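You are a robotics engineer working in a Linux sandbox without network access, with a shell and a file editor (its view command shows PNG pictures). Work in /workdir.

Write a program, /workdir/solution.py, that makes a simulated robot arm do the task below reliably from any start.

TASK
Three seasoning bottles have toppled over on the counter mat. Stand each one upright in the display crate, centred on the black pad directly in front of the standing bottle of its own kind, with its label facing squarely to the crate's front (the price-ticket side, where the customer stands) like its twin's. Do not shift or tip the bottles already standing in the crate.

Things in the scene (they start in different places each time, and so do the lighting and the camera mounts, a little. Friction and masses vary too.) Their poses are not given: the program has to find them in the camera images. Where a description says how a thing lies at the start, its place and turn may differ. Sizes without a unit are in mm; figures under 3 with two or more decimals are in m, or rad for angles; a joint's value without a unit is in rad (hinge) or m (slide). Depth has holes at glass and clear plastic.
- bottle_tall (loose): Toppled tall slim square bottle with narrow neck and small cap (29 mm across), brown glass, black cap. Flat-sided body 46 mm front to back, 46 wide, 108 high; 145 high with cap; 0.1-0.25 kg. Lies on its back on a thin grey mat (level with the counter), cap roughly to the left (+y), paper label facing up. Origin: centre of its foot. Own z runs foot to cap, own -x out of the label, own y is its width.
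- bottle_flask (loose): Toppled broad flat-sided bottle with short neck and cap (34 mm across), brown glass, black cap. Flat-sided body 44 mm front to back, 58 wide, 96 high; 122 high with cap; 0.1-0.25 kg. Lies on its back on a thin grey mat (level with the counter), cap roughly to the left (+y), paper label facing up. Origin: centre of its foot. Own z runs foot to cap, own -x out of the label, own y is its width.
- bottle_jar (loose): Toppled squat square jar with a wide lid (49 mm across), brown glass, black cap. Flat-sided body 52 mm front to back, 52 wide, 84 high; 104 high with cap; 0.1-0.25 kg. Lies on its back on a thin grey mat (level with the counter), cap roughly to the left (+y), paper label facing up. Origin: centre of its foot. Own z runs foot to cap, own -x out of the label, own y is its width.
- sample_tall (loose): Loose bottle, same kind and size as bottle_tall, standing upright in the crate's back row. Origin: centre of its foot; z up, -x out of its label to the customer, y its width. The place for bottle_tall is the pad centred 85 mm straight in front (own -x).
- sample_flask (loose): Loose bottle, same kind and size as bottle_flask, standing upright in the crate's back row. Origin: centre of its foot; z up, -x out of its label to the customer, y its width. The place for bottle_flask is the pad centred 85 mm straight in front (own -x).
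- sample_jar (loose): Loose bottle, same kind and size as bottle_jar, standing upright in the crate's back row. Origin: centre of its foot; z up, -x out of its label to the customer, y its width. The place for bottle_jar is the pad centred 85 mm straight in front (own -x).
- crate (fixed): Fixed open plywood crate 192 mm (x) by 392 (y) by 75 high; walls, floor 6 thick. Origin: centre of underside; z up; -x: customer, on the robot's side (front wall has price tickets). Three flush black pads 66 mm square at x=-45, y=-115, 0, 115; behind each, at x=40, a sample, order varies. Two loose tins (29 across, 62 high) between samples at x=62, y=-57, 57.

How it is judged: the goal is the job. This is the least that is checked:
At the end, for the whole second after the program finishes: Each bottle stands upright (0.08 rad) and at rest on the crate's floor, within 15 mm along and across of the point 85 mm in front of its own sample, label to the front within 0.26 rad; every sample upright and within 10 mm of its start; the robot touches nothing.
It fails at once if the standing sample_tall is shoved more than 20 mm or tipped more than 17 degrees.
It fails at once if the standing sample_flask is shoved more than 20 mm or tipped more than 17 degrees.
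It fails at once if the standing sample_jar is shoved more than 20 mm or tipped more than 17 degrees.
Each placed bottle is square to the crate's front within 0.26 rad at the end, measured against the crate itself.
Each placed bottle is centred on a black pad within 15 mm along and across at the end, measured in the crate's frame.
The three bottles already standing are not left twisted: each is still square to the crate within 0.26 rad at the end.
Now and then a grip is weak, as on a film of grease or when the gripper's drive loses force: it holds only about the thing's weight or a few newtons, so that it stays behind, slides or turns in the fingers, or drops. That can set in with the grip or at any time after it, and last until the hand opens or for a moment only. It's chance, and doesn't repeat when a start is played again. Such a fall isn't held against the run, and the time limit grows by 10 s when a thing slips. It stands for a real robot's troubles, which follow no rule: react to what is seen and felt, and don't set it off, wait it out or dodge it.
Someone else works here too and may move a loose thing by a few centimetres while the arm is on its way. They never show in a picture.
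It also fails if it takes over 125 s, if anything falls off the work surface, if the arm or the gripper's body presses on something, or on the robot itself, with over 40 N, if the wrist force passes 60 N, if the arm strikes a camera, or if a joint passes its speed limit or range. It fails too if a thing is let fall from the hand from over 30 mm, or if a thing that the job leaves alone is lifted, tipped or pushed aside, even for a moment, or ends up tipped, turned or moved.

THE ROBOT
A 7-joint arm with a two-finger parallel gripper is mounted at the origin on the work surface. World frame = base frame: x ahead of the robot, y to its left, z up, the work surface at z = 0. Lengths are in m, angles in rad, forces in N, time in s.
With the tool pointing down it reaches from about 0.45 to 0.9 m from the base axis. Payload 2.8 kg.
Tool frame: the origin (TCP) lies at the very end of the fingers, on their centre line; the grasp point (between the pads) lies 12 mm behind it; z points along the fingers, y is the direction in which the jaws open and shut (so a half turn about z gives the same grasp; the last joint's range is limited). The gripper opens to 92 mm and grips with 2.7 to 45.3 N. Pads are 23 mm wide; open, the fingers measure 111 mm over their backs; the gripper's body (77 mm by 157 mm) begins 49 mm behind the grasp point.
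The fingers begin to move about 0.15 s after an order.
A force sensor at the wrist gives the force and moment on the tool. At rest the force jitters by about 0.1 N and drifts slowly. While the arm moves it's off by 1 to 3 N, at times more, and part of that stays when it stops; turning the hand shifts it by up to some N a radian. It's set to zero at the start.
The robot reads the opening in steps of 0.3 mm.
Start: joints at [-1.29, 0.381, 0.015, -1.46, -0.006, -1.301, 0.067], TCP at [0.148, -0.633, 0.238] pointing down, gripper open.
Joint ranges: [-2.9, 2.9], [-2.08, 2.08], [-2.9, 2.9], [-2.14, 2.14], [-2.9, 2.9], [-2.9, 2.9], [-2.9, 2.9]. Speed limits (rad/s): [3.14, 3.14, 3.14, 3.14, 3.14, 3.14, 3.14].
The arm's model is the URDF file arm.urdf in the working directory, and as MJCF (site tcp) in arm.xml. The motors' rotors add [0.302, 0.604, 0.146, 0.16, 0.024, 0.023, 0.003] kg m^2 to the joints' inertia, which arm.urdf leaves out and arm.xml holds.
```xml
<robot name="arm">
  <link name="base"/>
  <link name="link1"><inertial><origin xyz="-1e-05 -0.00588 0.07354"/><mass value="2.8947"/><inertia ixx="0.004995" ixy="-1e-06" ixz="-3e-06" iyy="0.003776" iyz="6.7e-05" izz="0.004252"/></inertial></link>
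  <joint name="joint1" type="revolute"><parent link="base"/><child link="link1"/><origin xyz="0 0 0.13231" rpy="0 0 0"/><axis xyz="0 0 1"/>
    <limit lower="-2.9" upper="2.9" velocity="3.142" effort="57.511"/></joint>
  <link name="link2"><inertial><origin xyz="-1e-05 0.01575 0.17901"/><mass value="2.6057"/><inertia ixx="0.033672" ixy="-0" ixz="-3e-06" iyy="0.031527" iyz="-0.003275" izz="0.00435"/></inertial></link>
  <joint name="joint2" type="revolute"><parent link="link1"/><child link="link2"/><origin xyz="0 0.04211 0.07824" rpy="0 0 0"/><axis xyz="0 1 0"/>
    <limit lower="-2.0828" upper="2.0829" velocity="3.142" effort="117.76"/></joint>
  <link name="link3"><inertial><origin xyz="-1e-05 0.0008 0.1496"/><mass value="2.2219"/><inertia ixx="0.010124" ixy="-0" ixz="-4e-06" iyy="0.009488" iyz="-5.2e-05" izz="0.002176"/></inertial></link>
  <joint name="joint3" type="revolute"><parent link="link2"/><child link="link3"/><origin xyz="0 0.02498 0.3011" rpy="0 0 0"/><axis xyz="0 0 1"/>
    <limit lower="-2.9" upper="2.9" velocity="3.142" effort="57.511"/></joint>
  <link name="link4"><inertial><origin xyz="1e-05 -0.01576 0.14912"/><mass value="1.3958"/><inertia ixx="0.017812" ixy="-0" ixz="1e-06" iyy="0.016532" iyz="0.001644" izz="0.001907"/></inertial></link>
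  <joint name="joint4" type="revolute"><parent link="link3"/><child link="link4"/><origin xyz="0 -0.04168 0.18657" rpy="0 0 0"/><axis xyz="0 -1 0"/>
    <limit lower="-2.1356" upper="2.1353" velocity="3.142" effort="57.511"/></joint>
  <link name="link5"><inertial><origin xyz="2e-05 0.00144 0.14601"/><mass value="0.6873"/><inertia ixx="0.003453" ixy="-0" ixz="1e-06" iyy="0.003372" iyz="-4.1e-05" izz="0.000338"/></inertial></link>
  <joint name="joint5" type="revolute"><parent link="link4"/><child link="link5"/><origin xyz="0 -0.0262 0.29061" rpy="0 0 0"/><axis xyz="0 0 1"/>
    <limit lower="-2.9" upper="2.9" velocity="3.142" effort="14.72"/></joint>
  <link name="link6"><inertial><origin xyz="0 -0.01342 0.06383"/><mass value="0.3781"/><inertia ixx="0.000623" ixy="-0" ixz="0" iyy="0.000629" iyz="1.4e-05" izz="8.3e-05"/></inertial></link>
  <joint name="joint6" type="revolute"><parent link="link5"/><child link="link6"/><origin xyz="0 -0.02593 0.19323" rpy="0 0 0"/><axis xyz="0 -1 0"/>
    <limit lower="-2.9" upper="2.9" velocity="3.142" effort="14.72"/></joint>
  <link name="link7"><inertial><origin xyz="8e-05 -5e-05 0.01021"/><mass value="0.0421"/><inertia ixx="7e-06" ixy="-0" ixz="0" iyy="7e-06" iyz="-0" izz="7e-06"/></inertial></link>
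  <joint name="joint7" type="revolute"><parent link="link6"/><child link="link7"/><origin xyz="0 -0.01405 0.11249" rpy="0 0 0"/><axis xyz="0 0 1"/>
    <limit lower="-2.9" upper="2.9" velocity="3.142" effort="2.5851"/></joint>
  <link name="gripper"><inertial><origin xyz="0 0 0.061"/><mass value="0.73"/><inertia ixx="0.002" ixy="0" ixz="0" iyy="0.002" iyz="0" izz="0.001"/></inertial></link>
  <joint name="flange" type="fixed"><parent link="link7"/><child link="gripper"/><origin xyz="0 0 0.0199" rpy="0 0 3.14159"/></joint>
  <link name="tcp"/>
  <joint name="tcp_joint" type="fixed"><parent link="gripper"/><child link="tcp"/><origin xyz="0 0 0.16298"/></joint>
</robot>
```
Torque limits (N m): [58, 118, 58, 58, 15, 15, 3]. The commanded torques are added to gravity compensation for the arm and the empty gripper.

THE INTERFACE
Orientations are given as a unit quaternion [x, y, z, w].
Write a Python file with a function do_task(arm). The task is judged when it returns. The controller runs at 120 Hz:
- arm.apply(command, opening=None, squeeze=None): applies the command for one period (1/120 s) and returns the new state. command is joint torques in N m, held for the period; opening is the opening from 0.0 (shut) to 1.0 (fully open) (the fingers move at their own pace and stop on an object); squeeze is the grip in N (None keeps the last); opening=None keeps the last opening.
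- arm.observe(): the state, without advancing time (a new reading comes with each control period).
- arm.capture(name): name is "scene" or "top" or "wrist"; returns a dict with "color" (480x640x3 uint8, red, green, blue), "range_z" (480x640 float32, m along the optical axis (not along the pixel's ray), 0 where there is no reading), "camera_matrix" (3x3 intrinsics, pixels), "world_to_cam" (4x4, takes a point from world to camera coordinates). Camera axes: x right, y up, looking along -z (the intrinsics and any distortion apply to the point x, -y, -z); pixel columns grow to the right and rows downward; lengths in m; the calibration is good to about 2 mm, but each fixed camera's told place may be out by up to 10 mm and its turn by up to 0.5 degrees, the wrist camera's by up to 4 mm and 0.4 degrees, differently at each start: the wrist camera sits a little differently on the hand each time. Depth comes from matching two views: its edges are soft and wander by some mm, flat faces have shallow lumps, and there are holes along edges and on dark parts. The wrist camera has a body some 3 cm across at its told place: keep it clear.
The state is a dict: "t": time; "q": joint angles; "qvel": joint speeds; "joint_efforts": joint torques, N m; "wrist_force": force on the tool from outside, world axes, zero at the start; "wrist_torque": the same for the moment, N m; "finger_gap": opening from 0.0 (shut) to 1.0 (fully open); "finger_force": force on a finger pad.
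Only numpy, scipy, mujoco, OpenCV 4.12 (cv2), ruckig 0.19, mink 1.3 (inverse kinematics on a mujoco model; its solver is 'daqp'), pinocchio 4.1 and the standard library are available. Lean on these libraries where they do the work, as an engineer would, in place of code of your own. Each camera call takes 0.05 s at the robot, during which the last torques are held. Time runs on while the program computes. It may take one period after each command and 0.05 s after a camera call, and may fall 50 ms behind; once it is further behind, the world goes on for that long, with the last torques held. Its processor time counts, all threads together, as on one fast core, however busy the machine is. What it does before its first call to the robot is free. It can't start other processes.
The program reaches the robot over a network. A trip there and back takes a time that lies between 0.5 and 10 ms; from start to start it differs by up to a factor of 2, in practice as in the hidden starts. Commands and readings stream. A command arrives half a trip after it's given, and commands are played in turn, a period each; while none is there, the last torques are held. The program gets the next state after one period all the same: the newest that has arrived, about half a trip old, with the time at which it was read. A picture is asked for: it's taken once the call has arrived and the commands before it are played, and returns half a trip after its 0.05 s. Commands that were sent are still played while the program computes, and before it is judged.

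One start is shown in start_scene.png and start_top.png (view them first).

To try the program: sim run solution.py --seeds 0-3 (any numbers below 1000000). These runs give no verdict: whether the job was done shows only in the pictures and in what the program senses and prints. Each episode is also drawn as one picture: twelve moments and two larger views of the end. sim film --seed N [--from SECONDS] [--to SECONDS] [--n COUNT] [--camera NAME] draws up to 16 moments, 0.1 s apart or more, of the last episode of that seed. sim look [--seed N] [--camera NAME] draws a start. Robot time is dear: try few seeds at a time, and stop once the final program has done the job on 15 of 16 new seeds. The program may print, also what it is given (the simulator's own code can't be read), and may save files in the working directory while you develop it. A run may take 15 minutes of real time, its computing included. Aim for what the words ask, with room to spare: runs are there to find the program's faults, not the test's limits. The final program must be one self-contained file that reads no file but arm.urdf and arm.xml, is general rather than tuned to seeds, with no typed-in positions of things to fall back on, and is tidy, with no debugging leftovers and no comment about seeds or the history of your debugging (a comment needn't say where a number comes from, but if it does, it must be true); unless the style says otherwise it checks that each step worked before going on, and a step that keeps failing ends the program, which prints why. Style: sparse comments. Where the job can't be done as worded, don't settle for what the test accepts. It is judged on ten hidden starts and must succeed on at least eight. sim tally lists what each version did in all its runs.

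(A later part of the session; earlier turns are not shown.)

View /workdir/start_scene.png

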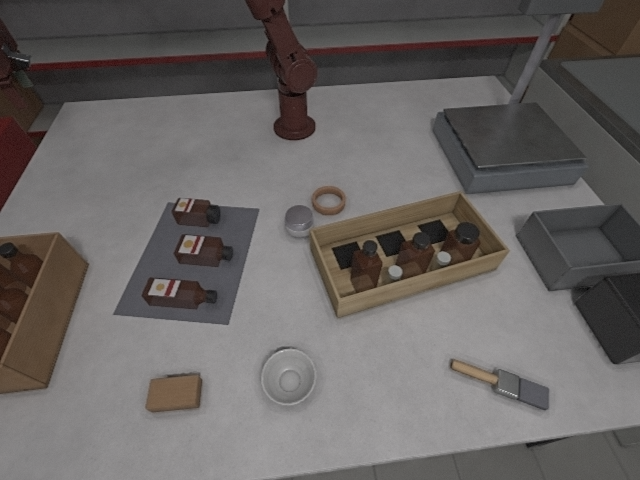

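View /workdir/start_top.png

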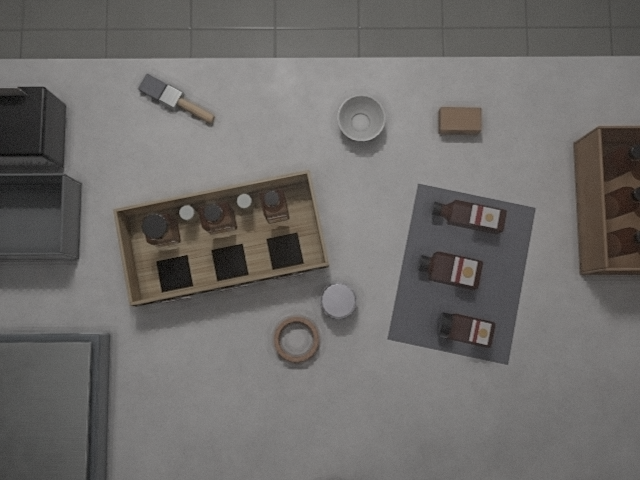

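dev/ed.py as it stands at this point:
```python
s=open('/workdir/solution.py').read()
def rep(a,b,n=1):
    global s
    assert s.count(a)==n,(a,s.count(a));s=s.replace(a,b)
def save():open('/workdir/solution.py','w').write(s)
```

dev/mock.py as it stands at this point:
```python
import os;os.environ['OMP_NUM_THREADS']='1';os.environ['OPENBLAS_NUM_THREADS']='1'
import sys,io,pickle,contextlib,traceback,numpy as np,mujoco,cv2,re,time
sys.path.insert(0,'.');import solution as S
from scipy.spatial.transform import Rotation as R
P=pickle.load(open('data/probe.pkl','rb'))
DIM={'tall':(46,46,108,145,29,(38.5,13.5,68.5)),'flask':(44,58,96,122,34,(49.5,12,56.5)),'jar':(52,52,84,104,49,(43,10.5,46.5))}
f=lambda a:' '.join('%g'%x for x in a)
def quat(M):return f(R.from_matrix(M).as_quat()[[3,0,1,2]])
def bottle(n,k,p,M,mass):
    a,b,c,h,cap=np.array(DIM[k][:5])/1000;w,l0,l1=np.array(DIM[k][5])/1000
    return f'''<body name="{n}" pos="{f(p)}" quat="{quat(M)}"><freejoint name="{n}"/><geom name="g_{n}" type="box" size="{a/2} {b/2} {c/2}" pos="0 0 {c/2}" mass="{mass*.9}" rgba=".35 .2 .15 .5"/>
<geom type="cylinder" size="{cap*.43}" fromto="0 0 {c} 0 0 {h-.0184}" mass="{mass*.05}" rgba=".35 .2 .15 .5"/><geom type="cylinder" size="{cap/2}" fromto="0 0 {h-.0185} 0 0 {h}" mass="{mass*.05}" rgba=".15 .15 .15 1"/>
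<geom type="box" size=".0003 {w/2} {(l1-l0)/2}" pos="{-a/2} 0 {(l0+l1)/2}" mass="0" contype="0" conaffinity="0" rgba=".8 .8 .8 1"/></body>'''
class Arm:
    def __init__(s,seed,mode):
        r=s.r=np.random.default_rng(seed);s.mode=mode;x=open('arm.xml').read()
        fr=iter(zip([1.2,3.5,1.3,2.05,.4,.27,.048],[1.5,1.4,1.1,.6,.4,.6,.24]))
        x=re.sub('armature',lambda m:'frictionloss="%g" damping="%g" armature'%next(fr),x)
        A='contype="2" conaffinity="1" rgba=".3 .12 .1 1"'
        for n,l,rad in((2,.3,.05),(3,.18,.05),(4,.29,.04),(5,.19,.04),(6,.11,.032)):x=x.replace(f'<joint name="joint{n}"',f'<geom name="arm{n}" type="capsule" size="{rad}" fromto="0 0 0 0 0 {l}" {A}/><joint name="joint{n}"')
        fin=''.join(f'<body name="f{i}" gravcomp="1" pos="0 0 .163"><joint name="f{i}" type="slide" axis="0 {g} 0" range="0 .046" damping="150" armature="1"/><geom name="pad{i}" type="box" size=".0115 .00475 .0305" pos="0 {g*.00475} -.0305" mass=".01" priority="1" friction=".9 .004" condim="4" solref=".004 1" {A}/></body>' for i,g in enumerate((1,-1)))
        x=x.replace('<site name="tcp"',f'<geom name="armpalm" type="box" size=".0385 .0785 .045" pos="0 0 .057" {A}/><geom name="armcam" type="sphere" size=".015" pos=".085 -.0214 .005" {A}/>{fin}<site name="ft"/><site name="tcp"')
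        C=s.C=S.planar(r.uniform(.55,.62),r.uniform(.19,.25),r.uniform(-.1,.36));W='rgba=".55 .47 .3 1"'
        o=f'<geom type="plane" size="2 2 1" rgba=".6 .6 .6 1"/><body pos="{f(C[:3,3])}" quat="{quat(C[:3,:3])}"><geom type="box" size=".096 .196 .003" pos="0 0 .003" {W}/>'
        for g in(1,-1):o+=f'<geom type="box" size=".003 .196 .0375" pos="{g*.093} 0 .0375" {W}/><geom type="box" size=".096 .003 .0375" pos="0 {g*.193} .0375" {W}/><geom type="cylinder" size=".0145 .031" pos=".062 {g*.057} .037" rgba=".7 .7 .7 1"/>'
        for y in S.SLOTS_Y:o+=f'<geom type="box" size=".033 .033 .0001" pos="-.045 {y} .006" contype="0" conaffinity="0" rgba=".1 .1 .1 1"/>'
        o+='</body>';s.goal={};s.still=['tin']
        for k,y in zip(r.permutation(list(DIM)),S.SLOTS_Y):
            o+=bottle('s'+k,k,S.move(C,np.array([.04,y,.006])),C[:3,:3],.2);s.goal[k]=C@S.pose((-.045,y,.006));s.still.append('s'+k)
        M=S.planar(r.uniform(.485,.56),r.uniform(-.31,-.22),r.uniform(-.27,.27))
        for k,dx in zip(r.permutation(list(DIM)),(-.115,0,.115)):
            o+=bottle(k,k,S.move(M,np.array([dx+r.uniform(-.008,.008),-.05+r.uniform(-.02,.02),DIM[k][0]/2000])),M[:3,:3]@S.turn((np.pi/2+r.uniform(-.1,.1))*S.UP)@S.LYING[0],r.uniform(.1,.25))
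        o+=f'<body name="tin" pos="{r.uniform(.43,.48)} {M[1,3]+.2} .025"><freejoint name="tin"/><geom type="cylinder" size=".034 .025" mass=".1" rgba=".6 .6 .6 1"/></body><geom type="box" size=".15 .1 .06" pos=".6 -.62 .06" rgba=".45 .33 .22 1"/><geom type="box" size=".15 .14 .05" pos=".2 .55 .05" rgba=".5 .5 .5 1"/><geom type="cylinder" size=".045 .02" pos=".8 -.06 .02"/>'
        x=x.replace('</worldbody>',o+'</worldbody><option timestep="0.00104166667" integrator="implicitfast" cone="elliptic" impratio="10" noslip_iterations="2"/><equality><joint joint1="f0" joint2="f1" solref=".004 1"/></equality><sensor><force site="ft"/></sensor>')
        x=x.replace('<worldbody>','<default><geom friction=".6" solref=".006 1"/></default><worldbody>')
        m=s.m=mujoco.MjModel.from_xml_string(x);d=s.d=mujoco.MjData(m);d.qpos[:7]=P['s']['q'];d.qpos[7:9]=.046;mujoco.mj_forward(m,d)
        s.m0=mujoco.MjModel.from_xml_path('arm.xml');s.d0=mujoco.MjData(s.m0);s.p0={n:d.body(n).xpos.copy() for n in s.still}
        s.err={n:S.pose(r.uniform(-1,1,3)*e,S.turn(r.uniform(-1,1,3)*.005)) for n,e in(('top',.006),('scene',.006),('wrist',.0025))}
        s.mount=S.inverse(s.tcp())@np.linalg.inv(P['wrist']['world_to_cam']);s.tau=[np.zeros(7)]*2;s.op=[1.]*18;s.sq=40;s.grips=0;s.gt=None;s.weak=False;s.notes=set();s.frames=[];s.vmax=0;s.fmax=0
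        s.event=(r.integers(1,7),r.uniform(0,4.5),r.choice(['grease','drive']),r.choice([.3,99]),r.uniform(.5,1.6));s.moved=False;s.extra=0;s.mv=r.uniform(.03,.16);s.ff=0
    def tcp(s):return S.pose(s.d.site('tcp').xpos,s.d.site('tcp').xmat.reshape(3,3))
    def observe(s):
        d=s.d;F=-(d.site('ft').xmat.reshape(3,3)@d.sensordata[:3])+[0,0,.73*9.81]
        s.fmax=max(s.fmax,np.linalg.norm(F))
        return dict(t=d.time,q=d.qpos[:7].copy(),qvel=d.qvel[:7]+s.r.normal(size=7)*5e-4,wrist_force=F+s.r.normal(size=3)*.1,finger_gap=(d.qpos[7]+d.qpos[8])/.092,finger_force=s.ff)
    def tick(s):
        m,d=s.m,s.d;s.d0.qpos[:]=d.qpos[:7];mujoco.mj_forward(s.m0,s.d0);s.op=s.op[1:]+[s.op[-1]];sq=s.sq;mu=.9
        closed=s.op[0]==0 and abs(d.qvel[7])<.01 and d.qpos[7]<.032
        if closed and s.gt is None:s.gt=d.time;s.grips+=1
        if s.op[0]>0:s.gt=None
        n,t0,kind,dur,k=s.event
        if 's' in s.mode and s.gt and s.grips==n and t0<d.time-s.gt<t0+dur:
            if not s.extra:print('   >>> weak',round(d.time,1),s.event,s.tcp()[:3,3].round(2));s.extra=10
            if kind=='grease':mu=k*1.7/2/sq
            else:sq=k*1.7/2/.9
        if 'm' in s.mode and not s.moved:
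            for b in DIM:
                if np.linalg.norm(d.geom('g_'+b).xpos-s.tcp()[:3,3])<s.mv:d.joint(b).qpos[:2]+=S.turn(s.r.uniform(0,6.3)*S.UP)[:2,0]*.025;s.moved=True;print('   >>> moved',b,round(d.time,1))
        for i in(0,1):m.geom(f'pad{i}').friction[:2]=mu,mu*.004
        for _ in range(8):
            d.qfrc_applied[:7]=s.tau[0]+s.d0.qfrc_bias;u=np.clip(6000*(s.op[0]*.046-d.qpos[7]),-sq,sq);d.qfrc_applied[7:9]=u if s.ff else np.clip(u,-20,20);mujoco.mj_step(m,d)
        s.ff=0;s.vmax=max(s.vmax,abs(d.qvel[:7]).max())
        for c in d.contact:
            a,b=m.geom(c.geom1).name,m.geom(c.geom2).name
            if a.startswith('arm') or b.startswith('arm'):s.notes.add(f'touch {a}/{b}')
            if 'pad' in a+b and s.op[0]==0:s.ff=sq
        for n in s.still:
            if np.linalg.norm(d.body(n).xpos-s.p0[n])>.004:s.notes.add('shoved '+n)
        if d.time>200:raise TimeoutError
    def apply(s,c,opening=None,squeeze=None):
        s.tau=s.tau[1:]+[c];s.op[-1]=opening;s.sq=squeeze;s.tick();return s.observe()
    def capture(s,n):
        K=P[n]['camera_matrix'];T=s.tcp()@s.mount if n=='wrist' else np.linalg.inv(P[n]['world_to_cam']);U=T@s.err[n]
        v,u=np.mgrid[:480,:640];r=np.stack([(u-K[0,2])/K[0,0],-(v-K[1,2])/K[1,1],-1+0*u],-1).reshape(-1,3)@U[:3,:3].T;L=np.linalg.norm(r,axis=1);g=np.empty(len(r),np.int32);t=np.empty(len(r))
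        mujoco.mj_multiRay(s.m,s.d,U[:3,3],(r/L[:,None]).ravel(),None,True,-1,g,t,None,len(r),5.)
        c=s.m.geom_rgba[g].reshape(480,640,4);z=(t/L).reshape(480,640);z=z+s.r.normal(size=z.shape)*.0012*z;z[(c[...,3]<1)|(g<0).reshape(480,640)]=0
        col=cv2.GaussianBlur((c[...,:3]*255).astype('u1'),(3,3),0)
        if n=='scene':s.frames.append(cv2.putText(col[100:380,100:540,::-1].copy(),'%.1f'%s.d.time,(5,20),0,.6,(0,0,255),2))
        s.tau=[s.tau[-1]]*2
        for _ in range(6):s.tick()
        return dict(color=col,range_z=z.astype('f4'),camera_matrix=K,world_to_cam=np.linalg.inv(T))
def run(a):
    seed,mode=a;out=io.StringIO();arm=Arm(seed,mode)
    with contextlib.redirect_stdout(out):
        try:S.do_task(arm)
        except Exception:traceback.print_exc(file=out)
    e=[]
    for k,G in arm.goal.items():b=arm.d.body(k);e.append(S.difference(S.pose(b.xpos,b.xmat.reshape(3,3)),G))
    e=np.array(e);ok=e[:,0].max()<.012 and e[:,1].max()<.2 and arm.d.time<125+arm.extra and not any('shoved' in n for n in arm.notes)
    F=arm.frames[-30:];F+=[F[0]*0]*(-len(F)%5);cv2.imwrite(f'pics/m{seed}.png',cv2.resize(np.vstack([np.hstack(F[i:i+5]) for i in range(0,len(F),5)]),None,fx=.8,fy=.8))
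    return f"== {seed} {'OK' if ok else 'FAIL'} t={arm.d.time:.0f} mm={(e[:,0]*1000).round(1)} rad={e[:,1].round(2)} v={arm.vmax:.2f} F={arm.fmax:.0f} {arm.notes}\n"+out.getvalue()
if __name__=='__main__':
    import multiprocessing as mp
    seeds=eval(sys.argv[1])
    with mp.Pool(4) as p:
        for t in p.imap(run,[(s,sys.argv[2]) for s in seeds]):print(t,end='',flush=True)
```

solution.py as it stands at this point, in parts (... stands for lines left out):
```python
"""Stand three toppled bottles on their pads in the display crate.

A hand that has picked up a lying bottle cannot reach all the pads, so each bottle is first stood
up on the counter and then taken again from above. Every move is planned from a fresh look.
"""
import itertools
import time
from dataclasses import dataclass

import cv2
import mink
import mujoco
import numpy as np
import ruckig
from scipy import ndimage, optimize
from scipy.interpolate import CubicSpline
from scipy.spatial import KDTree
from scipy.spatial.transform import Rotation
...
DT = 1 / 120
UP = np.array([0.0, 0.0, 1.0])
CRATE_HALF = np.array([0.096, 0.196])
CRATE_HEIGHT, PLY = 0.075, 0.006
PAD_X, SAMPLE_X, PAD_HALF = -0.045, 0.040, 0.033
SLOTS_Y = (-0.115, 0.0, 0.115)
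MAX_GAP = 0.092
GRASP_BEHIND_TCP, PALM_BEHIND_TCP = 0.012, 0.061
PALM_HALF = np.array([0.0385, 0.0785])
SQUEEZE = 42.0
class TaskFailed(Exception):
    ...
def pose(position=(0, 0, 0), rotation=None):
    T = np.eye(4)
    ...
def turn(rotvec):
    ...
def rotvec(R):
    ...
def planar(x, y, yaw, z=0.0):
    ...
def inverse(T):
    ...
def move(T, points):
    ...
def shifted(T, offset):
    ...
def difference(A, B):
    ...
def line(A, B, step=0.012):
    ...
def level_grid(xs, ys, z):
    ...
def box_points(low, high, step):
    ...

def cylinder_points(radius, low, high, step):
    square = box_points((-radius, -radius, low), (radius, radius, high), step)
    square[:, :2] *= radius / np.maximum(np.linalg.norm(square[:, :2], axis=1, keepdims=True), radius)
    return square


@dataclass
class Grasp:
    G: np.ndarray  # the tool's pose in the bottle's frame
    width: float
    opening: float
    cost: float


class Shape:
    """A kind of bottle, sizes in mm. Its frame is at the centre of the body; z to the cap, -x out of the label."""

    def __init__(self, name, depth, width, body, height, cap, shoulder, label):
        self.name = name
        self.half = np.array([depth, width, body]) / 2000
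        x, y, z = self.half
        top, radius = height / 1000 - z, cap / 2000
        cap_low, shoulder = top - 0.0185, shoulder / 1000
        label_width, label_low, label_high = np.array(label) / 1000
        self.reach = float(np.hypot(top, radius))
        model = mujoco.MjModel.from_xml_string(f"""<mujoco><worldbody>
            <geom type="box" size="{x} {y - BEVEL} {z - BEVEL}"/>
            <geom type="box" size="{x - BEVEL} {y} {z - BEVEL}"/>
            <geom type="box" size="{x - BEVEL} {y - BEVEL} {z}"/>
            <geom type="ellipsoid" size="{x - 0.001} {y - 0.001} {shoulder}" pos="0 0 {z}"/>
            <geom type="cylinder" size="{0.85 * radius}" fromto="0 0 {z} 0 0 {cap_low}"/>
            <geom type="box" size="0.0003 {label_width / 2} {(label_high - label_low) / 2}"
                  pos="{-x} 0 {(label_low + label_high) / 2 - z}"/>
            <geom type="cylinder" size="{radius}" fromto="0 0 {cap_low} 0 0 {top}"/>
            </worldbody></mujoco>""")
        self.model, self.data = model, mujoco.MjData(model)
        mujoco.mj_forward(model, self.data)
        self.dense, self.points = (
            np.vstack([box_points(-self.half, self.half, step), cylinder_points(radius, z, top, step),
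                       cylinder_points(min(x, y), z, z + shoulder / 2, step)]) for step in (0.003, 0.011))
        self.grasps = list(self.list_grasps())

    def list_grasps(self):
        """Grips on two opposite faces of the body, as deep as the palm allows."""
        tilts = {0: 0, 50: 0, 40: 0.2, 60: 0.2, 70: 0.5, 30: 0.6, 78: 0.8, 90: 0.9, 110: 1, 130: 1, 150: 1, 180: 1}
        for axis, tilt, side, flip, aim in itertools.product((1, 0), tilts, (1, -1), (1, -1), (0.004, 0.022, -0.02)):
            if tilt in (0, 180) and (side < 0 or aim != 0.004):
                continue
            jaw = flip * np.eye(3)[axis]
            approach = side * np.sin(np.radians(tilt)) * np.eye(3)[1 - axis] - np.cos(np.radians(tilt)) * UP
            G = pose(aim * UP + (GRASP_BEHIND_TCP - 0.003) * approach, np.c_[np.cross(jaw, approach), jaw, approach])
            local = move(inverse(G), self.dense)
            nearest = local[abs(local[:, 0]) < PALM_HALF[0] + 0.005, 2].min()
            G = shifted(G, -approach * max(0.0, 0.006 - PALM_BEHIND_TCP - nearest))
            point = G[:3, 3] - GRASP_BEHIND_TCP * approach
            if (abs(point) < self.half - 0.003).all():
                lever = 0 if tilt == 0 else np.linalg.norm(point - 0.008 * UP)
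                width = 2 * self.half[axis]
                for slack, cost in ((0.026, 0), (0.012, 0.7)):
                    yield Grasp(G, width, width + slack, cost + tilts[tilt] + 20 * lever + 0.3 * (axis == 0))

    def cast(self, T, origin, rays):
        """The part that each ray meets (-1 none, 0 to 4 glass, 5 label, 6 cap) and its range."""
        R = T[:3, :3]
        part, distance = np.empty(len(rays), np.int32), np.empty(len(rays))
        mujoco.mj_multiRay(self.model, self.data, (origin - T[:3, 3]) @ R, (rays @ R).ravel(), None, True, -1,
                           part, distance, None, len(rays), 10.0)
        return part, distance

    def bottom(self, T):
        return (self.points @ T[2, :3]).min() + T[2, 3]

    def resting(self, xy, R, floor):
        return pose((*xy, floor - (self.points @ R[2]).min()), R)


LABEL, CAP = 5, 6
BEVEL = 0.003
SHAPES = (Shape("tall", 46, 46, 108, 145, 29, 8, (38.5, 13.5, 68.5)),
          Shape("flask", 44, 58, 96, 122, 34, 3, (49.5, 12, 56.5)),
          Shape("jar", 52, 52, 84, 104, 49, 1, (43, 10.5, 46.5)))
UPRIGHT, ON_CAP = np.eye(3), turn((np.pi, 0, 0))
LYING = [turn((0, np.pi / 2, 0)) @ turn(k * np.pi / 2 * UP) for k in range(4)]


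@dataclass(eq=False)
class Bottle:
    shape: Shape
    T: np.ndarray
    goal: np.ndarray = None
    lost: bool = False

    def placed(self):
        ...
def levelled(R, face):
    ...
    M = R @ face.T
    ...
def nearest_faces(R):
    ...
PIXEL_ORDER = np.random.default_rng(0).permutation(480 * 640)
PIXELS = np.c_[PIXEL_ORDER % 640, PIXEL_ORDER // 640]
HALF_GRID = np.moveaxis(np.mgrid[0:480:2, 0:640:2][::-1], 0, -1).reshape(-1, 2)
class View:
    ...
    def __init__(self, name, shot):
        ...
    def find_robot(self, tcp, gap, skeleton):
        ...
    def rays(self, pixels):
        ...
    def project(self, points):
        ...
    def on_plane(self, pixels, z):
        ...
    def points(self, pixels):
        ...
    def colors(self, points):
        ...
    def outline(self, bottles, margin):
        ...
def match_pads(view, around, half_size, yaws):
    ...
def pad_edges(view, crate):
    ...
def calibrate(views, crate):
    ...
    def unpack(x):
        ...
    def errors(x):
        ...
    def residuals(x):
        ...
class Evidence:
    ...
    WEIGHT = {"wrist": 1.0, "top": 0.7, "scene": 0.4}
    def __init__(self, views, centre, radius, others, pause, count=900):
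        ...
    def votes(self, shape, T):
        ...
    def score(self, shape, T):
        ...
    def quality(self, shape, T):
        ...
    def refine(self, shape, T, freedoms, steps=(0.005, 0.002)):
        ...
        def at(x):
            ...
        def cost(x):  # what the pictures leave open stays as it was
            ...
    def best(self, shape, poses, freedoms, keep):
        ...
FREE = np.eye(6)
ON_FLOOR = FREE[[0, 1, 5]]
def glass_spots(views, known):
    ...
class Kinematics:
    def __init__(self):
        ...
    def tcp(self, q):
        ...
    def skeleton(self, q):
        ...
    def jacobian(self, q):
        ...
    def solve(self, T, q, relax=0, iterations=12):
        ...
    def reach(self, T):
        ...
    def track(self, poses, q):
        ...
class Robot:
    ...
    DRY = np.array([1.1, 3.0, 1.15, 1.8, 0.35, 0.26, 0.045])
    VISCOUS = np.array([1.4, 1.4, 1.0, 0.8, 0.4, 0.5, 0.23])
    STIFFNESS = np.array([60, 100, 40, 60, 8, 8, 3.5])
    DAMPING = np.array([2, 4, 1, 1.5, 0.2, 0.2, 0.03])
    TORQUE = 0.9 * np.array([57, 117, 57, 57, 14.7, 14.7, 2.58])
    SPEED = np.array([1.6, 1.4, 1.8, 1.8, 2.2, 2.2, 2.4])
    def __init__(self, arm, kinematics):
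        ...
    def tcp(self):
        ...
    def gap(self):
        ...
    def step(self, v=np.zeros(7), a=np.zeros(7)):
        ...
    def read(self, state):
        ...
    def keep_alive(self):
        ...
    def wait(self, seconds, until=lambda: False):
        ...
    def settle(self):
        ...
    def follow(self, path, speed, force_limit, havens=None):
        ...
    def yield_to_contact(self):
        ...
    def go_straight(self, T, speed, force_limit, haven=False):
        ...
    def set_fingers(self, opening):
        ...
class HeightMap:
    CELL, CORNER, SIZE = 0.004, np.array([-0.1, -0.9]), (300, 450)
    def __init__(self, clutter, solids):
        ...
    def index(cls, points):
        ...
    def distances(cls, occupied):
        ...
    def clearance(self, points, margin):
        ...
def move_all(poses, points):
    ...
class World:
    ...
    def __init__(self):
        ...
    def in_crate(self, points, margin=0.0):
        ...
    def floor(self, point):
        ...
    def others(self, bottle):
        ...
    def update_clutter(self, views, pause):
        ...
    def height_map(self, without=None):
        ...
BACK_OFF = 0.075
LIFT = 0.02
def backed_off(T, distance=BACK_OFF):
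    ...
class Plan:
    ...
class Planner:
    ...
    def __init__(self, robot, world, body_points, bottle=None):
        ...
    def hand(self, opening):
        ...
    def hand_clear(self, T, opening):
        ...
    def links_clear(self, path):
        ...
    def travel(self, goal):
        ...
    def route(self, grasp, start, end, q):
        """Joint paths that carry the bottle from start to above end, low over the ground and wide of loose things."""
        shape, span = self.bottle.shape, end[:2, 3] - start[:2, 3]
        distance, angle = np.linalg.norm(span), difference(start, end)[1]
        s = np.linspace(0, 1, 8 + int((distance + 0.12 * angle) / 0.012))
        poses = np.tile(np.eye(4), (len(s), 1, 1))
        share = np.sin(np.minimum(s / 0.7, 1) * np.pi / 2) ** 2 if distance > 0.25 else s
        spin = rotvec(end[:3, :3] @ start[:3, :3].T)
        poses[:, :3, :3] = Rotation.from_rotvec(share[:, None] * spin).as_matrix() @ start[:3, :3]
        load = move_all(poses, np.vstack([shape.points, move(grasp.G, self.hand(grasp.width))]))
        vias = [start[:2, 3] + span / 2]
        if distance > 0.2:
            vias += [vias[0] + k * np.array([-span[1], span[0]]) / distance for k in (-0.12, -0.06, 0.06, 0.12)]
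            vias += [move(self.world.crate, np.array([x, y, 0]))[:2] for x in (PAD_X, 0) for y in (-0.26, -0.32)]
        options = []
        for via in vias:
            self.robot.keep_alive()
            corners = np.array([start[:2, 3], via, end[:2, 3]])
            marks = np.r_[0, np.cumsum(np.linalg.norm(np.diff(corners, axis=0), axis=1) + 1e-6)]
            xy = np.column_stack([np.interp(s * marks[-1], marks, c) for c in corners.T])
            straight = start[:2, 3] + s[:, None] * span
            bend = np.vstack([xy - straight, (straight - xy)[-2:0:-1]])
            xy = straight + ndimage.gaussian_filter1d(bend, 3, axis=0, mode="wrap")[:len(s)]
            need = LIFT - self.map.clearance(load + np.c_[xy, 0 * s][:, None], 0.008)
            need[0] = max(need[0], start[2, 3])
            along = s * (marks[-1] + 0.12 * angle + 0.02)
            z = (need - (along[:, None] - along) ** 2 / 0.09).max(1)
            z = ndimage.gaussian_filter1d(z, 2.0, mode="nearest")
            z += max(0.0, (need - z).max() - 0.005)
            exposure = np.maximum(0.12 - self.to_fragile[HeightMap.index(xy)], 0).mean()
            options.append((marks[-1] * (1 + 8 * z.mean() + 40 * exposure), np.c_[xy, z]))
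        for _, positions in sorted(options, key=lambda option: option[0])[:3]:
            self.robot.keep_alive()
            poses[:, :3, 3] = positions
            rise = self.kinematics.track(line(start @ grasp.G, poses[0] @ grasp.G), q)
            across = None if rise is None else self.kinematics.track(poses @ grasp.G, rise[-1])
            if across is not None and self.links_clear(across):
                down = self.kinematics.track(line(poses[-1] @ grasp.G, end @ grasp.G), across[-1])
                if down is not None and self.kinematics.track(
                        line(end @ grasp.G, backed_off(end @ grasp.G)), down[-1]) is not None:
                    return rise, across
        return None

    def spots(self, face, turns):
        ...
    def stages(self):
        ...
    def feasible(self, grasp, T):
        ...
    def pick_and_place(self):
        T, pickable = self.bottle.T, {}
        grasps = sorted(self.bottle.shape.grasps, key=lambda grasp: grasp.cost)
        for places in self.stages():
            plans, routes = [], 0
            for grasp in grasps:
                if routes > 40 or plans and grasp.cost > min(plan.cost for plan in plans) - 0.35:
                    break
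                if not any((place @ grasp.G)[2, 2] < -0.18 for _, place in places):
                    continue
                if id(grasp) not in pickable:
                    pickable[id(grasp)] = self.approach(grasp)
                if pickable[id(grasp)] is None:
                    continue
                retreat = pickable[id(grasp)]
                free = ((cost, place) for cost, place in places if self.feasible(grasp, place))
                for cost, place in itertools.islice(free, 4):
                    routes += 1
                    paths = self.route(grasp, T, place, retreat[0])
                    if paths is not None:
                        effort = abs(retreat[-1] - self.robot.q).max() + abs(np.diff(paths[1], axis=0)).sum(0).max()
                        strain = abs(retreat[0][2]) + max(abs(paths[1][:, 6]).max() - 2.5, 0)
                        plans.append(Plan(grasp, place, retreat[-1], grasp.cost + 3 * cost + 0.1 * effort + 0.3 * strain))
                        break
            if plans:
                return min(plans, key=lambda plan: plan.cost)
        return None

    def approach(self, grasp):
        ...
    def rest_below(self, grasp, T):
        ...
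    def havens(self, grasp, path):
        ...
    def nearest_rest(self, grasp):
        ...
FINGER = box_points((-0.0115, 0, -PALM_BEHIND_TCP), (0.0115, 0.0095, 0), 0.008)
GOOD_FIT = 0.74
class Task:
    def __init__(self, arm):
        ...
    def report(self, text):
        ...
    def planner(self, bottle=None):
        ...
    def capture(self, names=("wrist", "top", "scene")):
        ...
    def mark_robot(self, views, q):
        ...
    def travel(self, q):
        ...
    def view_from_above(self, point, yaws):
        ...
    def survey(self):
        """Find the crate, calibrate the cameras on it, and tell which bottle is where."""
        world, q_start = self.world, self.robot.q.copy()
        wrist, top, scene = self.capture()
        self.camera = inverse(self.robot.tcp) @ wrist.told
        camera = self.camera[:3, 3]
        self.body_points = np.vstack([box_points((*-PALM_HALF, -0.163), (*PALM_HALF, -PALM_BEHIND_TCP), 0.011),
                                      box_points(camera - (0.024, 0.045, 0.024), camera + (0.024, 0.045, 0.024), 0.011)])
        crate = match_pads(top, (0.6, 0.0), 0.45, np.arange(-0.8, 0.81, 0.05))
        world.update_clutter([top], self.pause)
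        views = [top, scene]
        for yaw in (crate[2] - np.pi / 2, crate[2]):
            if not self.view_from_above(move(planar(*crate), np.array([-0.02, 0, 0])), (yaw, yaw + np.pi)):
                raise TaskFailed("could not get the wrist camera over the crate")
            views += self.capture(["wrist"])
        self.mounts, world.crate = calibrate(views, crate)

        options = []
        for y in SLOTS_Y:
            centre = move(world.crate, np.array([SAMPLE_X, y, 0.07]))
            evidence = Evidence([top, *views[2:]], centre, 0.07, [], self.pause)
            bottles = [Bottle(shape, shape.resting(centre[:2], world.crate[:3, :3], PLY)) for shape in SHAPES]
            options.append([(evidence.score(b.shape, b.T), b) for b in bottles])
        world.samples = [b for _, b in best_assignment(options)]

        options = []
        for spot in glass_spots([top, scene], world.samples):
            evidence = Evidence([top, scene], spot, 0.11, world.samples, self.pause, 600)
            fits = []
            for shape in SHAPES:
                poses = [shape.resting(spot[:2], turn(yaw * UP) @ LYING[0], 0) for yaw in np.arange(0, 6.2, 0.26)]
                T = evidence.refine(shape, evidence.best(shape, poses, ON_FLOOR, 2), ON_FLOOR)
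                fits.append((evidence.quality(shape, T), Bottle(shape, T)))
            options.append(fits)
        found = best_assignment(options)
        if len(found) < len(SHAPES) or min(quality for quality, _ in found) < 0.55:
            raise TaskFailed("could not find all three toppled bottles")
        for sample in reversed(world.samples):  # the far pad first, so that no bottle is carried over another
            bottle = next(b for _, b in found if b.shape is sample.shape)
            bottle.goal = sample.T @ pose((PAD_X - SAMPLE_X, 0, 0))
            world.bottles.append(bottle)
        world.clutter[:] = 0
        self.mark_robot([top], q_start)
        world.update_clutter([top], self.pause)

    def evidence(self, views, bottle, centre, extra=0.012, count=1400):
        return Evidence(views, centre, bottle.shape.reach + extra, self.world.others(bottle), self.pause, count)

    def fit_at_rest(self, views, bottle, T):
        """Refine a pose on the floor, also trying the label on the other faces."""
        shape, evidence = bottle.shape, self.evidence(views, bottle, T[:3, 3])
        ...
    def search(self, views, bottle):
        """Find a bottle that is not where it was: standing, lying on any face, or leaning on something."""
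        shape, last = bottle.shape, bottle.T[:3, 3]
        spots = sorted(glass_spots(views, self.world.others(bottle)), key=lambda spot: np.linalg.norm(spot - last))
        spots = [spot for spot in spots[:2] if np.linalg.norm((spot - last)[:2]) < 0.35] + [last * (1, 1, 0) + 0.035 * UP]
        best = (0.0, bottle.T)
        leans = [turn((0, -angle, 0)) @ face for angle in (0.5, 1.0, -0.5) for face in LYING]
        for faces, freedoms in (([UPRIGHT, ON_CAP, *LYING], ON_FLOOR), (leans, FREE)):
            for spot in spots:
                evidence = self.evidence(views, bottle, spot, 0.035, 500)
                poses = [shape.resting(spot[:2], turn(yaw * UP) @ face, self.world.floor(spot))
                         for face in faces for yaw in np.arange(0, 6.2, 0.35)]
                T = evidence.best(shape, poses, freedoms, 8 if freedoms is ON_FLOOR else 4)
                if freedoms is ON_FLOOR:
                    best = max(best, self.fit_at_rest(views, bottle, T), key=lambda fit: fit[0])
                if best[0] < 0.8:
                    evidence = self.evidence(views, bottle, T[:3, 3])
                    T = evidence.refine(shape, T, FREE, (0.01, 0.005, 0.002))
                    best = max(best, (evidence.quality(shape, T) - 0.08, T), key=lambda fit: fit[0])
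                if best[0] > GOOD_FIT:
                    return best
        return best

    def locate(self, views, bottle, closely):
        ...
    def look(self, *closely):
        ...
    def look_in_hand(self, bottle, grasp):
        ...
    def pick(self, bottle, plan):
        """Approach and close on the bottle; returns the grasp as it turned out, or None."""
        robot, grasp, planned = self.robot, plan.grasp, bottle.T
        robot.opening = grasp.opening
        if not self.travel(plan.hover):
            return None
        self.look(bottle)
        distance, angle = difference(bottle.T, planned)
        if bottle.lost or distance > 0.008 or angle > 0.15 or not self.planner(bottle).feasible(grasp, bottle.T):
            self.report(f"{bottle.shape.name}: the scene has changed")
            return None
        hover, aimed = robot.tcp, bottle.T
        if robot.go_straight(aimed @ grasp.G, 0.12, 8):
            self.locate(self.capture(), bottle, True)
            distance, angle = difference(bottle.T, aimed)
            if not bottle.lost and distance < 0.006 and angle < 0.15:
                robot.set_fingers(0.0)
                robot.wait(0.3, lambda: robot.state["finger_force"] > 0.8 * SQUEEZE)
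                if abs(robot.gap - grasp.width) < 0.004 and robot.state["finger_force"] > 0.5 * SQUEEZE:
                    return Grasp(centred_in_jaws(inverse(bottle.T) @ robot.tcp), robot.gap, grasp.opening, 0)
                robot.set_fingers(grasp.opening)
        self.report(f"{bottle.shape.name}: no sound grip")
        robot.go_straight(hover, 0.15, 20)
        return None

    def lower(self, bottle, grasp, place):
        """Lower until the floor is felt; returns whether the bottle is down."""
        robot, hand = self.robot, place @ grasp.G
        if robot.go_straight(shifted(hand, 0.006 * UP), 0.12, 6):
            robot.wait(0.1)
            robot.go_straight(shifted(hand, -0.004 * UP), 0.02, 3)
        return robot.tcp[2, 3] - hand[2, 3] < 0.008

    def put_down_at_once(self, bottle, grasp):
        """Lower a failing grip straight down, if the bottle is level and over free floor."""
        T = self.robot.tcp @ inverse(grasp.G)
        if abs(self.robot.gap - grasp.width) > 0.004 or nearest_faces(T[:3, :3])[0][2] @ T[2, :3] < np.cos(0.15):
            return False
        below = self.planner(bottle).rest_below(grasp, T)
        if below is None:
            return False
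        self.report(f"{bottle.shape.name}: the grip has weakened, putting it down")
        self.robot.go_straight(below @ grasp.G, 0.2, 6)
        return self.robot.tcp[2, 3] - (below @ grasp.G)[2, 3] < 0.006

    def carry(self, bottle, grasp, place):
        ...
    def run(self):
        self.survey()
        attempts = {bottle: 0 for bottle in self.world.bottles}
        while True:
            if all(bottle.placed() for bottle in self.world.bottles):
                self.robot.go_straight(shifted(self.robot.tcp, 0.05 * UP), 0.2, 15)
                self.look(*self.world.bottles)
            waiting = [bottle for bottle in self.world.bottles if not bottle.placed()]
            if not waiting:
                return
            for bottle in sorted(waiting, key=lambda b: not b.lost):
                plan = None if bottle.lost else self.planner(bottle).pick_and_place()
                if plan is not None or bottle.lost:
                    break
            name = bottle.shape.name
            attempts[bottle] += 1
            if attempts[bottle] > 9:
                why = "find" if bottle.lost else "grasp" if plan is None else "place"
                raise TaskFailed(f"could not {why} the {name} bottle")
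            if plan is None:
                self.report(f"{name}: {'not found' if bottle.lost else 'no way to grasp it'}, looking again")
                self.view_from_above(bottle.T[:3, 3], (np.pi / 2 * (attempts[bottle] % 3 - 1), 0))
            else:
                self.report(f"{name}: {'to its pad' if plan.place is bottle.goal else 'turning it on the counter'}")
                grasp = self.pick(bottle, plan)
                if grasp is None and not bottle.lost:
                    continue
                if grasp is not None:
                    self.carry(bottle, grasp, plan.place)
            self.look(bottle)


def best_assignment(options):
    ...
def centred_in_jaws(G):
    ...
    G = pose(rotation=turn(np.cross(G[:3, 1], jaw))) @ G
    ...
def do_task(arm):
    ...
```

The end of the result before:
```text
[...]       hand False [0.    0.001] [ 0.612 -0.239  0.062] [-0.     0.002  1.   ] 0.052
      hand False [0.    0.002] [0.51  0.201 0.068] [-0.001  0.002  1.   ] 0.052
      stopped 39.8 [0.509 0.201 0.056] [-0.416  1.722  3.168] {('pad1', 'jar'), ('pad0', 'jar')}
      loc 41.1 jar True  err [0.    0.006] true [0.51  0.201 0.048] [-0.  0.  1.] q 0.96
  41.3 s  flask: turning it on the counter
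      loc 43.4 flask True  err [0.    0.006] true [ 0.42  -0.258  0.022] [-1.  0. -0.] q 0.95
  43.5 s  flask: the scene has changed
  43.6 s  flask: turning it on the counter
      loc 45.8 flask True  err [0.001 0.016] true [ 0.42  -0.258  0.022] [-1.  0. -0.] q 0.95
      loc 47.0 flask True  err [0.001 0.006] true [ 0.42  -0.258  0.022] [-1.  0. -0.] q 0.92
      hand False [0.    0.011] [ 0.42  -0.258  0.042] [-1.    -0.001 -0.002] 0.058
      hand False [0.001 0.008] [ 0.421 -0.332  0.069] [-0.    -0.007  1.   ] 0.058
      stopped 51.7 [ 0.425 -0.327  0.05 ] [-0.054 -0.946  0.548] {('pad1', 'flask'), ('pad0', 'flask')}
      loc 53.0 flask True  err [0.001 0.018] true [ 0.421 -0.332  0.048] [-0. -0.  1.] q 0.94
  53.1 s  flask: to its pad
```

```bash
cd /workdir; python3 - <<'E'
s=open('dev/mock.py').read()
s=s.replace("""if a.startswith('arm') or b.startswith('arm'):s.notes.add(f'touch {a}/{b}')""","""if a.startswith('arm') or b.startswith('arm'):
                n='touch '+'/'.join(m.body(m.geom_bodyid[g]).name for g in(c.geom1,c.geom2))
                if n not in s.notes:s.notes.add(n);print('   >>>',n,round(d.time,1),c.pos.round(3),d.body('tin').xpos.round(3))""")
open('dev/mock.py','w').write(s)
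E
cat > dev/dbg2.py <<'E'
import sys;sys.path.insert(0,'dev')
import mock,numpy as np;S=mock.S
np.set_printoptions(precision=3,suppress=True,linewidth=200)
ob=S.best_assignment
def ba(o):
    for r in o:print([round(x[0],2) for x in r],[ (b.T[:2,3],b.T[1,2].round(1)) for _,b in r])
    return ob(o)
S.best_assignment=ba
def run(self):
    self.survey();print([(k,self.arm.d.geom('g_'+k).xpos) for k in mock.DIM])
S.Task.run=run
for s in(113,126):print(mock.run((s,'n')))
E
python3 dev/dbg2.py; python3 dev/mock.py "[127]" sm
```

```text
== 113 FAIL t=5 mm=[372.2 477.1 587.7] rad=[2.08 2.12 2.08] v=2.39 F=5 {'shoved tin'}
[np.float64(-170.7), np.float64(125.54), np.float64(513.34)] [(array([0.591, 0.083]), np.float64(0.0)), (array([0.591, 0.083]), np.float64(0.0)), (array([0.591, 0.083]), np.float64(0.0))]
[np.float64(133.47), np.float64(478.84), np.float64(-13.13)] [(array([0.595, 0.198]), np.float64(0.0)), (array([0.595, 0.198]), np.float64(0.0)), (array([0.595, 0.198]), np.float64(0.0))]
[np.float64(329.13), np.float64(207.3), np.float64(32.34)] [(array([0.599, 0.312]), np.float64(0.0)), (array([0.599, 0.312]), np.float64(0.0)), (array([0.599, 0.312]), np.float64(0.0))]
[np.float64(0.39), np.float64(0.46), np.float64(0.64)] [(array([ 0.391, -0.152]), np.float64(-1.0)), (array([ 0.392, -0.153]), np.float64(-1.0)), (array([ 0.399, -0.214]), np.float64(1.0))]
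[np.float64(0.55), np.float64(0.77), np.float64(0.93)] [(array([ 0.516, -0.245]), np.float64(1.0)), (array([ 0.517, -0.245]), np.float64(1.0)), (array([ 0.516, -0.243]), np.float64(1.0))]
[np.float64(0.93), np.float64(0.76), np.float64(0.66)] [(array([ 0.641, -0.205]), np.float64(1.0)), (array([ 0.642, -0.208]), np.float64(1.0)), (array([ 0.641, -0.197]), np.float64(1.0))]
[('tall', array([ 0.643, -0.204,  0.023])), ('flask', array([ 0.395, -0.214,  0.022])), ('jar', array([ 0.519, -0.244,  0.026]))]
   4.5 s  all three bottles stand on their pads

== 126 FAIL t=5 mm=[412.  547.6 679.7] rad=[2.31 2.25 2.23] v=2.39 F=5 set()
[np.float64(254.78), np.float64(603.81), np.float64(79.92)] [(array([0.582, 0.129]), np.float64(0.0)), (array([0.582, 0.129]), np.float64(0.0)), (array([0.582, 0.129]), np.float64(0.0))]
[np.float64(-125.55), np.float64(55.71), np.float64(374.17)] [(array([0.59 , 0.244]), np.float64(0.0)), (array([0.59 , 0.244]), np.float64(0.0)), (array([0.59 , 0.244]), np.float64(0.0))]
[np.float64(371.3), np.float64(259.38), np.float64(64.46)] [(array([0.599, 0.358]), np.float64(0.0)), (array([0.599, 0.358]), np.float64(0.0)), (array([0.599, 0.358]), np.float64(0.0))]
[np.float64(0.92), np.float64(0.75), np.float64(0.66)] [(array([ 0.375, -0.249]), np.float64(1.0)), (array([ 0.377, -0.246]), np.float64(1.0)), (array([ 0.375, -0.237]), np.float64(1.0))]
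[np.float64(0.58), np.float64(0.75), np.float64(0.92)] [(array([ 0.502, -0.267]), np.float64(1.0)), (array([ 0.499, -0.255]), np.float64(1.0)), (array([ 0.498, -0.256]), np.float64(1.0))]
[np.float64(0.7), np.float64(0.44), np.float64(0.47)] [(array([ 0.609, -0.21 ]), np.float64(0.9)), (array([ 0.599, -0.162]), np.float64(-1.0)), (array([ 0.597, -0.162]), np.float64(-1.0))]
[('tall', array([ 0.376, -0.249,  0.023])), ('flask', array([ 0.607, -0.212,  0.022])), ('jar', array([ 0.499, -0.256,  0.026]))]
   4.5 s  all three bottles stand on their pads

== 127 FAIL t=61 mm=[2.2 2.1 0.8] rad=[0.04 0.   0.  ] v=2.39 F=18 {'shoved tin', 'touch tall/gripper'}
   4.4 s  tall: turning it on the counter
   >>> moved tall 5.5
   6.3 s  tall: the scene has changed
   6.3 s  tall: turning it on the counter
   >>> weak 11.1 (np.int64(1), 2.443996692345712, np.str_('grease'), np.float64(99.0), 0.7244505301210451) [ 0.65 -0.16  0.08]
  11.7 s  tall: slipping, putting it down
   >>> touch tall/gripper 11.9 [ 0.651 -0.189  0.141] [ 0.454 -0.164  0.026]
  13.0 s  tall: to its pad
  22.4 s  jar: turning it on the counter
  31.7 s  jar: to its pad
  40.9 s  flask: turning it on the counter
  50.5 s  flask: to its pad
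  61.1 s  all three bottles stand on their pads
```

```bash
cd /workdir; cat > dev/e3.py <<'E'
from ed import *
import ed
rep('''    def resting(self, xy, R, floor):''','''    def guesses(self, xy, faces, floor):
        """Resting poses all round the compass, for glass seen around xy."""
        for face, yaw in itertools.product(faces, np.arange(0, 6.2, 0.35)):
            R = turn(yaw * UP) @ face
            for along in (0,) if abs(R[2, 2]) > 0.9 else (0.005, -0.02, -0.04):
                yield self.resting(xy + along * R[:2, 2], R, floor)

    def resting(self, xy, R, floor):''')
a=ed.s.index("        options = []\n        for spot in glass_spots([top, scene]");b=ed.s.index("        for sample in reversed(")
ed.s=ed.s[:a]+'''        found = self.identify([top, scene])
'''+ed.s[b:]
rep("next(b for _, b in found if","next(b for b in found if")
rep('''    def evidence(self, views''','''    def identify(self, views):
        """Find one toppled bottle of each kind, with a closer look if the fixed cameras leave doubt."""
        samples = self.world.samples
        for attempt in range(3):
            options = []
            for spot in glass_spots(views, samples):
                evidence = Evidence(views, spot, 0.12, samples, self.pause, 700)
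                fits = []
                for shape in SHAPES:
                    T = evidence.best(shape, shape.guesses(spot[:2], LYING[:1], 0), ON_FLOOR, 3 + 2 * attempt)
                    T = evidence.refine(shape, T, ON_FLOOR)
                    fits.append((evidence.quality(shape, T), Bottle(shape, T)))
                options.append(fits)
            found = best_assignment(options)
            if len(found) == len(SHAPES) and min(quality for quality, _ in found) > 0.79 - 0.06 * attempt:
                return [bottle for _, bottle in found]
            if found and attempt == 0:
                middle = np.mean([bottle.T[:3, 3] for _, bottle in found], axis=0)
                if self.view_from_above(middle, (-np.pi / 2, 0)):
                    views = views + self.capture(["wrist"])
        raise TaskFailed("could not find all three toppled bottles")

    def evidence(self, views''')
rep('''                poses = [shape.resting(spot[:2], turn(yaw * UP) @ face, self.world.floor(spot))
                         for face in faces for yaw in np.arange(0, 6.2, 0.35)]
''','''                poses = shape.guesses(spot[:2], faces, self.world.floor(spot))
''')
rep('''        robot, hand = self.robot, place @ grasp.G
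        if robot.go_straight(shifted(hand, 0.006 * UP), 0.12, 6):
            robot.wait(0.1)
            robot.go_straight(shifted(hand, -0.004 * UP), 0.02, 3)
        return robot.tcp[2, 3] - hand[2, 3] < 0.008
''','''        robot, hand = self.robot, place @ grasp.G
        if not robot.go_straight(shifted(hand, 0.006 * UP), 0.1, 6):
            robot.go_straight(shifted(robot.tcp, 0.004 * UP), 0.05, 20)
        robot.wait(0.12)
        robot.go_straight(shifted(hand, -0.004 * UP), 0.02, 3.5)
        return robot.tcp[2, 3] - hand[2, 3] < 0.025  # it may have slid down in the fingers
''')
rep('''        self.robot.go_straight(below @ grasp.G, 0.2, 6)
        return self.robot.tcp[2, 3] - (below @ grasp.G)[2, 3] < 0.006
''','''        self.robot.go_straight(below @ grasp.G, 0.11, 6)
        return self.robot.tcp[2, 3] - (below @ grasp.G)[2, 3] < 0.025
''')
rep('''    lost: bool = False
''','''    lost: bool = False
    failed_grasps: list = field(default_factory=list)
''')
rep("import dataclass\n","import dataclass, field\n")
rep("@dataclass\nclass Grasp:","@dataclass(eq=False)\nclass Grasp:")
rep('''        grasps = sorted(self.bottle.shape.grasps, key=lambda grasp: grasp.cost)
''','''        costs = {grasp: grasp.cost + 0.3 * self.bottle.failed_grasps.count(grasp) for grasp in self.bottle.shape.grasps}
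''')
rep("for grasp in grasps:","for grasp in sorted(costs, key=costs.get):")
rep("plans and grasp.cost > min","plans and costs[grasp] > min")
rep("retreat[-1], grasp.cost + 3","retreat[-1], costs[grasp] + 3")
rep("id(grasp)","grasp",4)
rep('''        self.report(f"{bottle.shape.name}: no sound grip")
''','''        self.report(f"{bottle.shape.name}: no sound grip")
        bottle.failed_grasps.append(grasp)
''')
rep('''                if grasp is None and not bottle.lost:
                    continue
''','')
save()
E
cd dev; python3 e3.py; cd ..; sed -i 's/{M\[1,3\]+.2}/{M[1,3]+.16+.085*(abs(M[1,0])>.1)*.5+.04}/' dev/mock.py; time python3 dev/mock.py "range(100,148)" sm > dev/m.txt; grep == dev/m.txt
```

```bash
cd /workdir; cat solution.py dev/tail.py > dev/logged.py; sim run dev/logged.py --seeds 4-6
```

```text
== 100 OK t=66 mm=[0.1 0.2 1.5] rad=[0.   0.   0.01] v=2.39 F=12 {'touch gripper/tall'}
== 101 OK t=67 mm=[0.1 0.1 2.7] rad=[0.   0.   0.01] v=2.40 F=49 set()
== 102 OK t=65 mm=[6.5 0.3 1. ] rad=[0.07 0.01 0.01] v=2.40 F=27 set()
== 103 OK t=75 mm=[1.2 2.7 1.7] rad=[0.03 0.   0.02] v=2.39 F=42 set()
== 104 OK t=71 mm=[0.4 0.1 0.7] rad=[0.01 0.03 0.  ] v=2.39 F=12 set()
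== 105 OK t=69 mm=[0.2 0.1 0.6] rad=[0. 0. 0.] v=2.39 F=13 set()
== 106 OK t=64 mm=[0.3 0.  2. ] rad=[0.02 0.01 0.  ] v=2.39 F=29 set()
== 107 OK t=70 mm=[1.8 0.3 0.6] rad=[0.01 0.01 0.01] v=2.39 F=19 set()
== 108 OK t=72 mm=[0.3 2.1 0.2] rad=[0.01 0.   0.02] v=2.39 F=16 set()
== 109 OK t=79 mm=[0.6 1.5 1.3] rad=[0.01 0.   0.09] v=2.39 F=19 set()
== 110 FAIL t=19 mm=[454.2 590.7 627.2] rad=[2.04 2.   1.43] v=2.39 F=37 set()
== 111 OK t=91 mm=[0.2 0.5 0.3] rad=[0.01 0.   0.  ] v=2.39 F=14 set()
== 112 OK t=70 mm=[0.1 0.1 2.3] rad=[0.01 0.   0.04] v=2.40 F=15 set()
== 113 FAIL t=45 mm=[372.1 477.3   0.6] rad=[2.08 2.12 0.01] v=2.41 F=12 {'shoved tin'}
== 114 OK t=68 mm=[0.7 0.3 1. ] rad=[0.   0.02 0.01] v=2.39 F=15 set()
== 115 OK t=72 mm=[1.9 0.7 1.8] rad=[0.01 0.01 0.04] v=2.39 F=14 set()
== 116 OK t=71 mm=[0.  0.2 0.3] rad=[0.01 0.02 0.  ] v=2.40 F=27 set()
== 117 OK t=66 mm=[0.1 1.8 1.6] rad=[0.   0.01 0.  ] v=2.39 F=14 set()
== 118 OK t=71 mm=[1.  1.3 1.6] rad=[0.   0.02 0.03] v=2.39 F=13 set()
== 119 OK t=71 mm=[0.2 0.2 0.8] rad=[0.01 0.01 0.  ] v=2.40 F=57 set()
== 120 OK t=61 mm=[0.4 1.  2.1] rad=[0. 0. 0.] v=2.39 F=13 set()
== 121 OK t=61 mm=[0.1 2.  0.7] rad=[0.01 0.02 0.  ] v=2.40 F=17 set()
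== 122 OK t=66 mm=[0.8 0.1 0.2] rad=[0.   0.   0.01] v=2.39 F=12 set()
== 123 OK t=70 mm=[0.5 0.5 0.5] rad=[0.02 0.   0.  ] v=2.39 F=35 set()
== 124 OK t=64 mm=[0.2 0.3 2.6] rad=[0.   0.04 0.02] v=2.40 F=64 {'touch flask/gripper'}
== 125 OK t=64 mm=[0.3 3.  2.5] rad=[0.01 0.   0.01] v=2.39 F=36 set()
== 126 OK t=76 mm=[0.3 1.9 1. ] rad=[0.02 0.01 0.  ] v=2.39 F=22 set()
== 127 FAIL t=50 mm=[398.4  94.    0.7] rad=[2.23 0.01 0.01] v=2.39 F=28 {'shoved sjar', 'shoved tin', 'touch tall/gripper', 'shoved sflask'}
== 128 OK t=71 mm=[2.3 0.8 0.8] rad=[0.01 0.02 0.  ] v=2.39 F=27 set()
== 129 OK t=71 mm=[0.1 0.1 0.5] rad=[0. 0. 0.] v=2.40 F=13 set()
== 130 OK t=65 mm=[2.9 1.5 2.3] rad=[0.01 0.   0.02] v=2.39 F=16 set()
== 131 OK t=66 mm=[0.1 1.2 2.2] rad=[0.01 0.   0.01] v=2.39 F=13 set()
== 132 FAIL t=55 mm=[396.3  55.  247.4] rad=[2.13 0.01 1.57] v=2.40 F=28 set()
== 133 OK t=71 mm=[1.7 0.1 1.6] rad=[0.01 0.01 0.03] v=2.39 F=14 set()
== 134 OK t=64 mm=[2.8 0.1 0.9] rad=[0.02 0.01 0.  ] v=2.39 F=13 set()
== 135 OK t=67 mm=[2.8 1.  1.7] rad=[0.   0.02 0.  ] v=2.40 F=13 set()
== 136 FAIL t=66 mm=[2.1 1.  1.3] rad=[0.01 0.   0.  ] v=2.39 F=16 {'shoved tin'}
== 137 OK t=67 mm=[0.3 1.8 1.7] rad=[0.01 0.03 0.  ] v=2.39 F=21 set()
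== 138 OK t=62 mm=[0.7 0.3 2.1] rad=[0.02 0.01 0.01] v=2.39 F=14 set()
== 139 FAIL t=75 mm=[10.4  0.3  1.7] rad=[0.02 0.   0.01] v=2.39 F=46 {'shoved tin', 'touch jar/gripper'}
== 140 OK t=70 mm=[0.5 2.8 1.7] rad=[0.02 0.01 0.01] v=2.39 F=20 set()
== 141 OK t=66 mm=[0.4 0.5 0.6] rad=[0.02 0.01 0.01] v=2.39 F=11 set()
== 142 FAIL t=70 mm=[2.8 2.8 1.9] rad=[0.01 0.01 0.  ] v=2.40 F=23 {'shoved tin', 'touch gripper/tall'}
== 143 OK t=64 mm=[0.4 1.6 2.1] rad=[0.   0.   0.03] v=2.39 F=16 set()
== 144 OK t=74 mm=[0.4 1.8 0.2] rad=[0.   0.08 0.  ] v=2.39 F=16 set()
== 145 OK t=64 mm=[1.4 1.2 2. ] rad=[0.01 0.03 0.04] v=2.40 F=14 set()
== 146 OK t=65 mm=[3.  0.4 1.2] rad=[0.01 0.   0.  ] v=2.39 F=14 set()
== 147 OK t=61 mm=[1.6 1.1 3.3] rad=[0.03 0.02 0.  ] v=2.39 F=18 set()

real	3m41.886s
user	14m16.292s
sys	0m0.577s
```

```text
seed 4: ran (70.74 s, 0.97 s of it while the program computed)
  peaks (forces smoothed over 0.04 s; joint_speed as a share of its limit): {'wrist_N': 4.77, 'joint_speed': 0.76}
  printed:
       6.0 s  flask: turning it on the counter
      15.1 s  flask: to its pad
      25.0 s  jar: turning it on the counter
      34.3 s  jar: to its pad
      37.7 s  jar: the grip has weakened, putting it down
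      39.5 s  jar: to its pad
      48.0 s  tall: turning it on the counter
      57.2 s  tall: to its pad
      68.6 s  all three bottles stand on their pads
    flask off by [0.0006 0.0055]
    jar off by [0.0015 0.0056]
    tall off by [0.0004 0.0027]
    data/r672.pkl
seed 5: ran (87.33 s, 1.11 s of it while the program computed)
  peaks (forces smoothed over 0.04 s; joint_speed as a share of its limit): {'wrist_N': 4.05, 'joint_speed': 0.76}
  printed:
       5.7 s  jar: turning it on the counter
      15.0 s  jar: to its pad
      25.0 s  tall: turning it on the counter
      34.6 s  tall: to its pad
      45.1 s  flask: turning it on the counter
      54.8 s  flask: to its pad
      66.1 s  jar: turning it on the counter
      75.6 s  jar: to its pad
      85.1 s  all three bottles stand on their pads
    jar off by [0.0013 0.0059]
    tall off by [0.0003 0.012 ]
    flask off by [0.0004 0.0103]
    data/r560.pkl
seed 6: ran (68.18 s, 1.02 s of it while the program computed)
  peaks (forces smoothed over 0.04 s; joint_speed as a share of its limit): {'wrist_N': 3.84, 'joint_speed': 0.76}
  printed:
       5.8 s  flask: turning it on the counter
      15.4 s  flask: to its pad
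      26.4 s  tall: turning it on the counter
      36.2 s  tall: to its pad
      46.0 s  jar: turning it on the counter
      55.5 s  jar: to its pad
      66.1 s  all three bottles stand on their pads
    flask off by [0.0005 0.0071]
    tall off by [0.0019 0.0231]
    jar off by [0.0007 0.0039]
    data/r942.pkl
seed 4 drawn, picture: /workdir/pics/film_11_4.png
seed 5 drawn, picture: /workdir/pics/film_11_5.png
seed 6 drawn, picture: /workdir/pics/film_11_6.png
3 run
```

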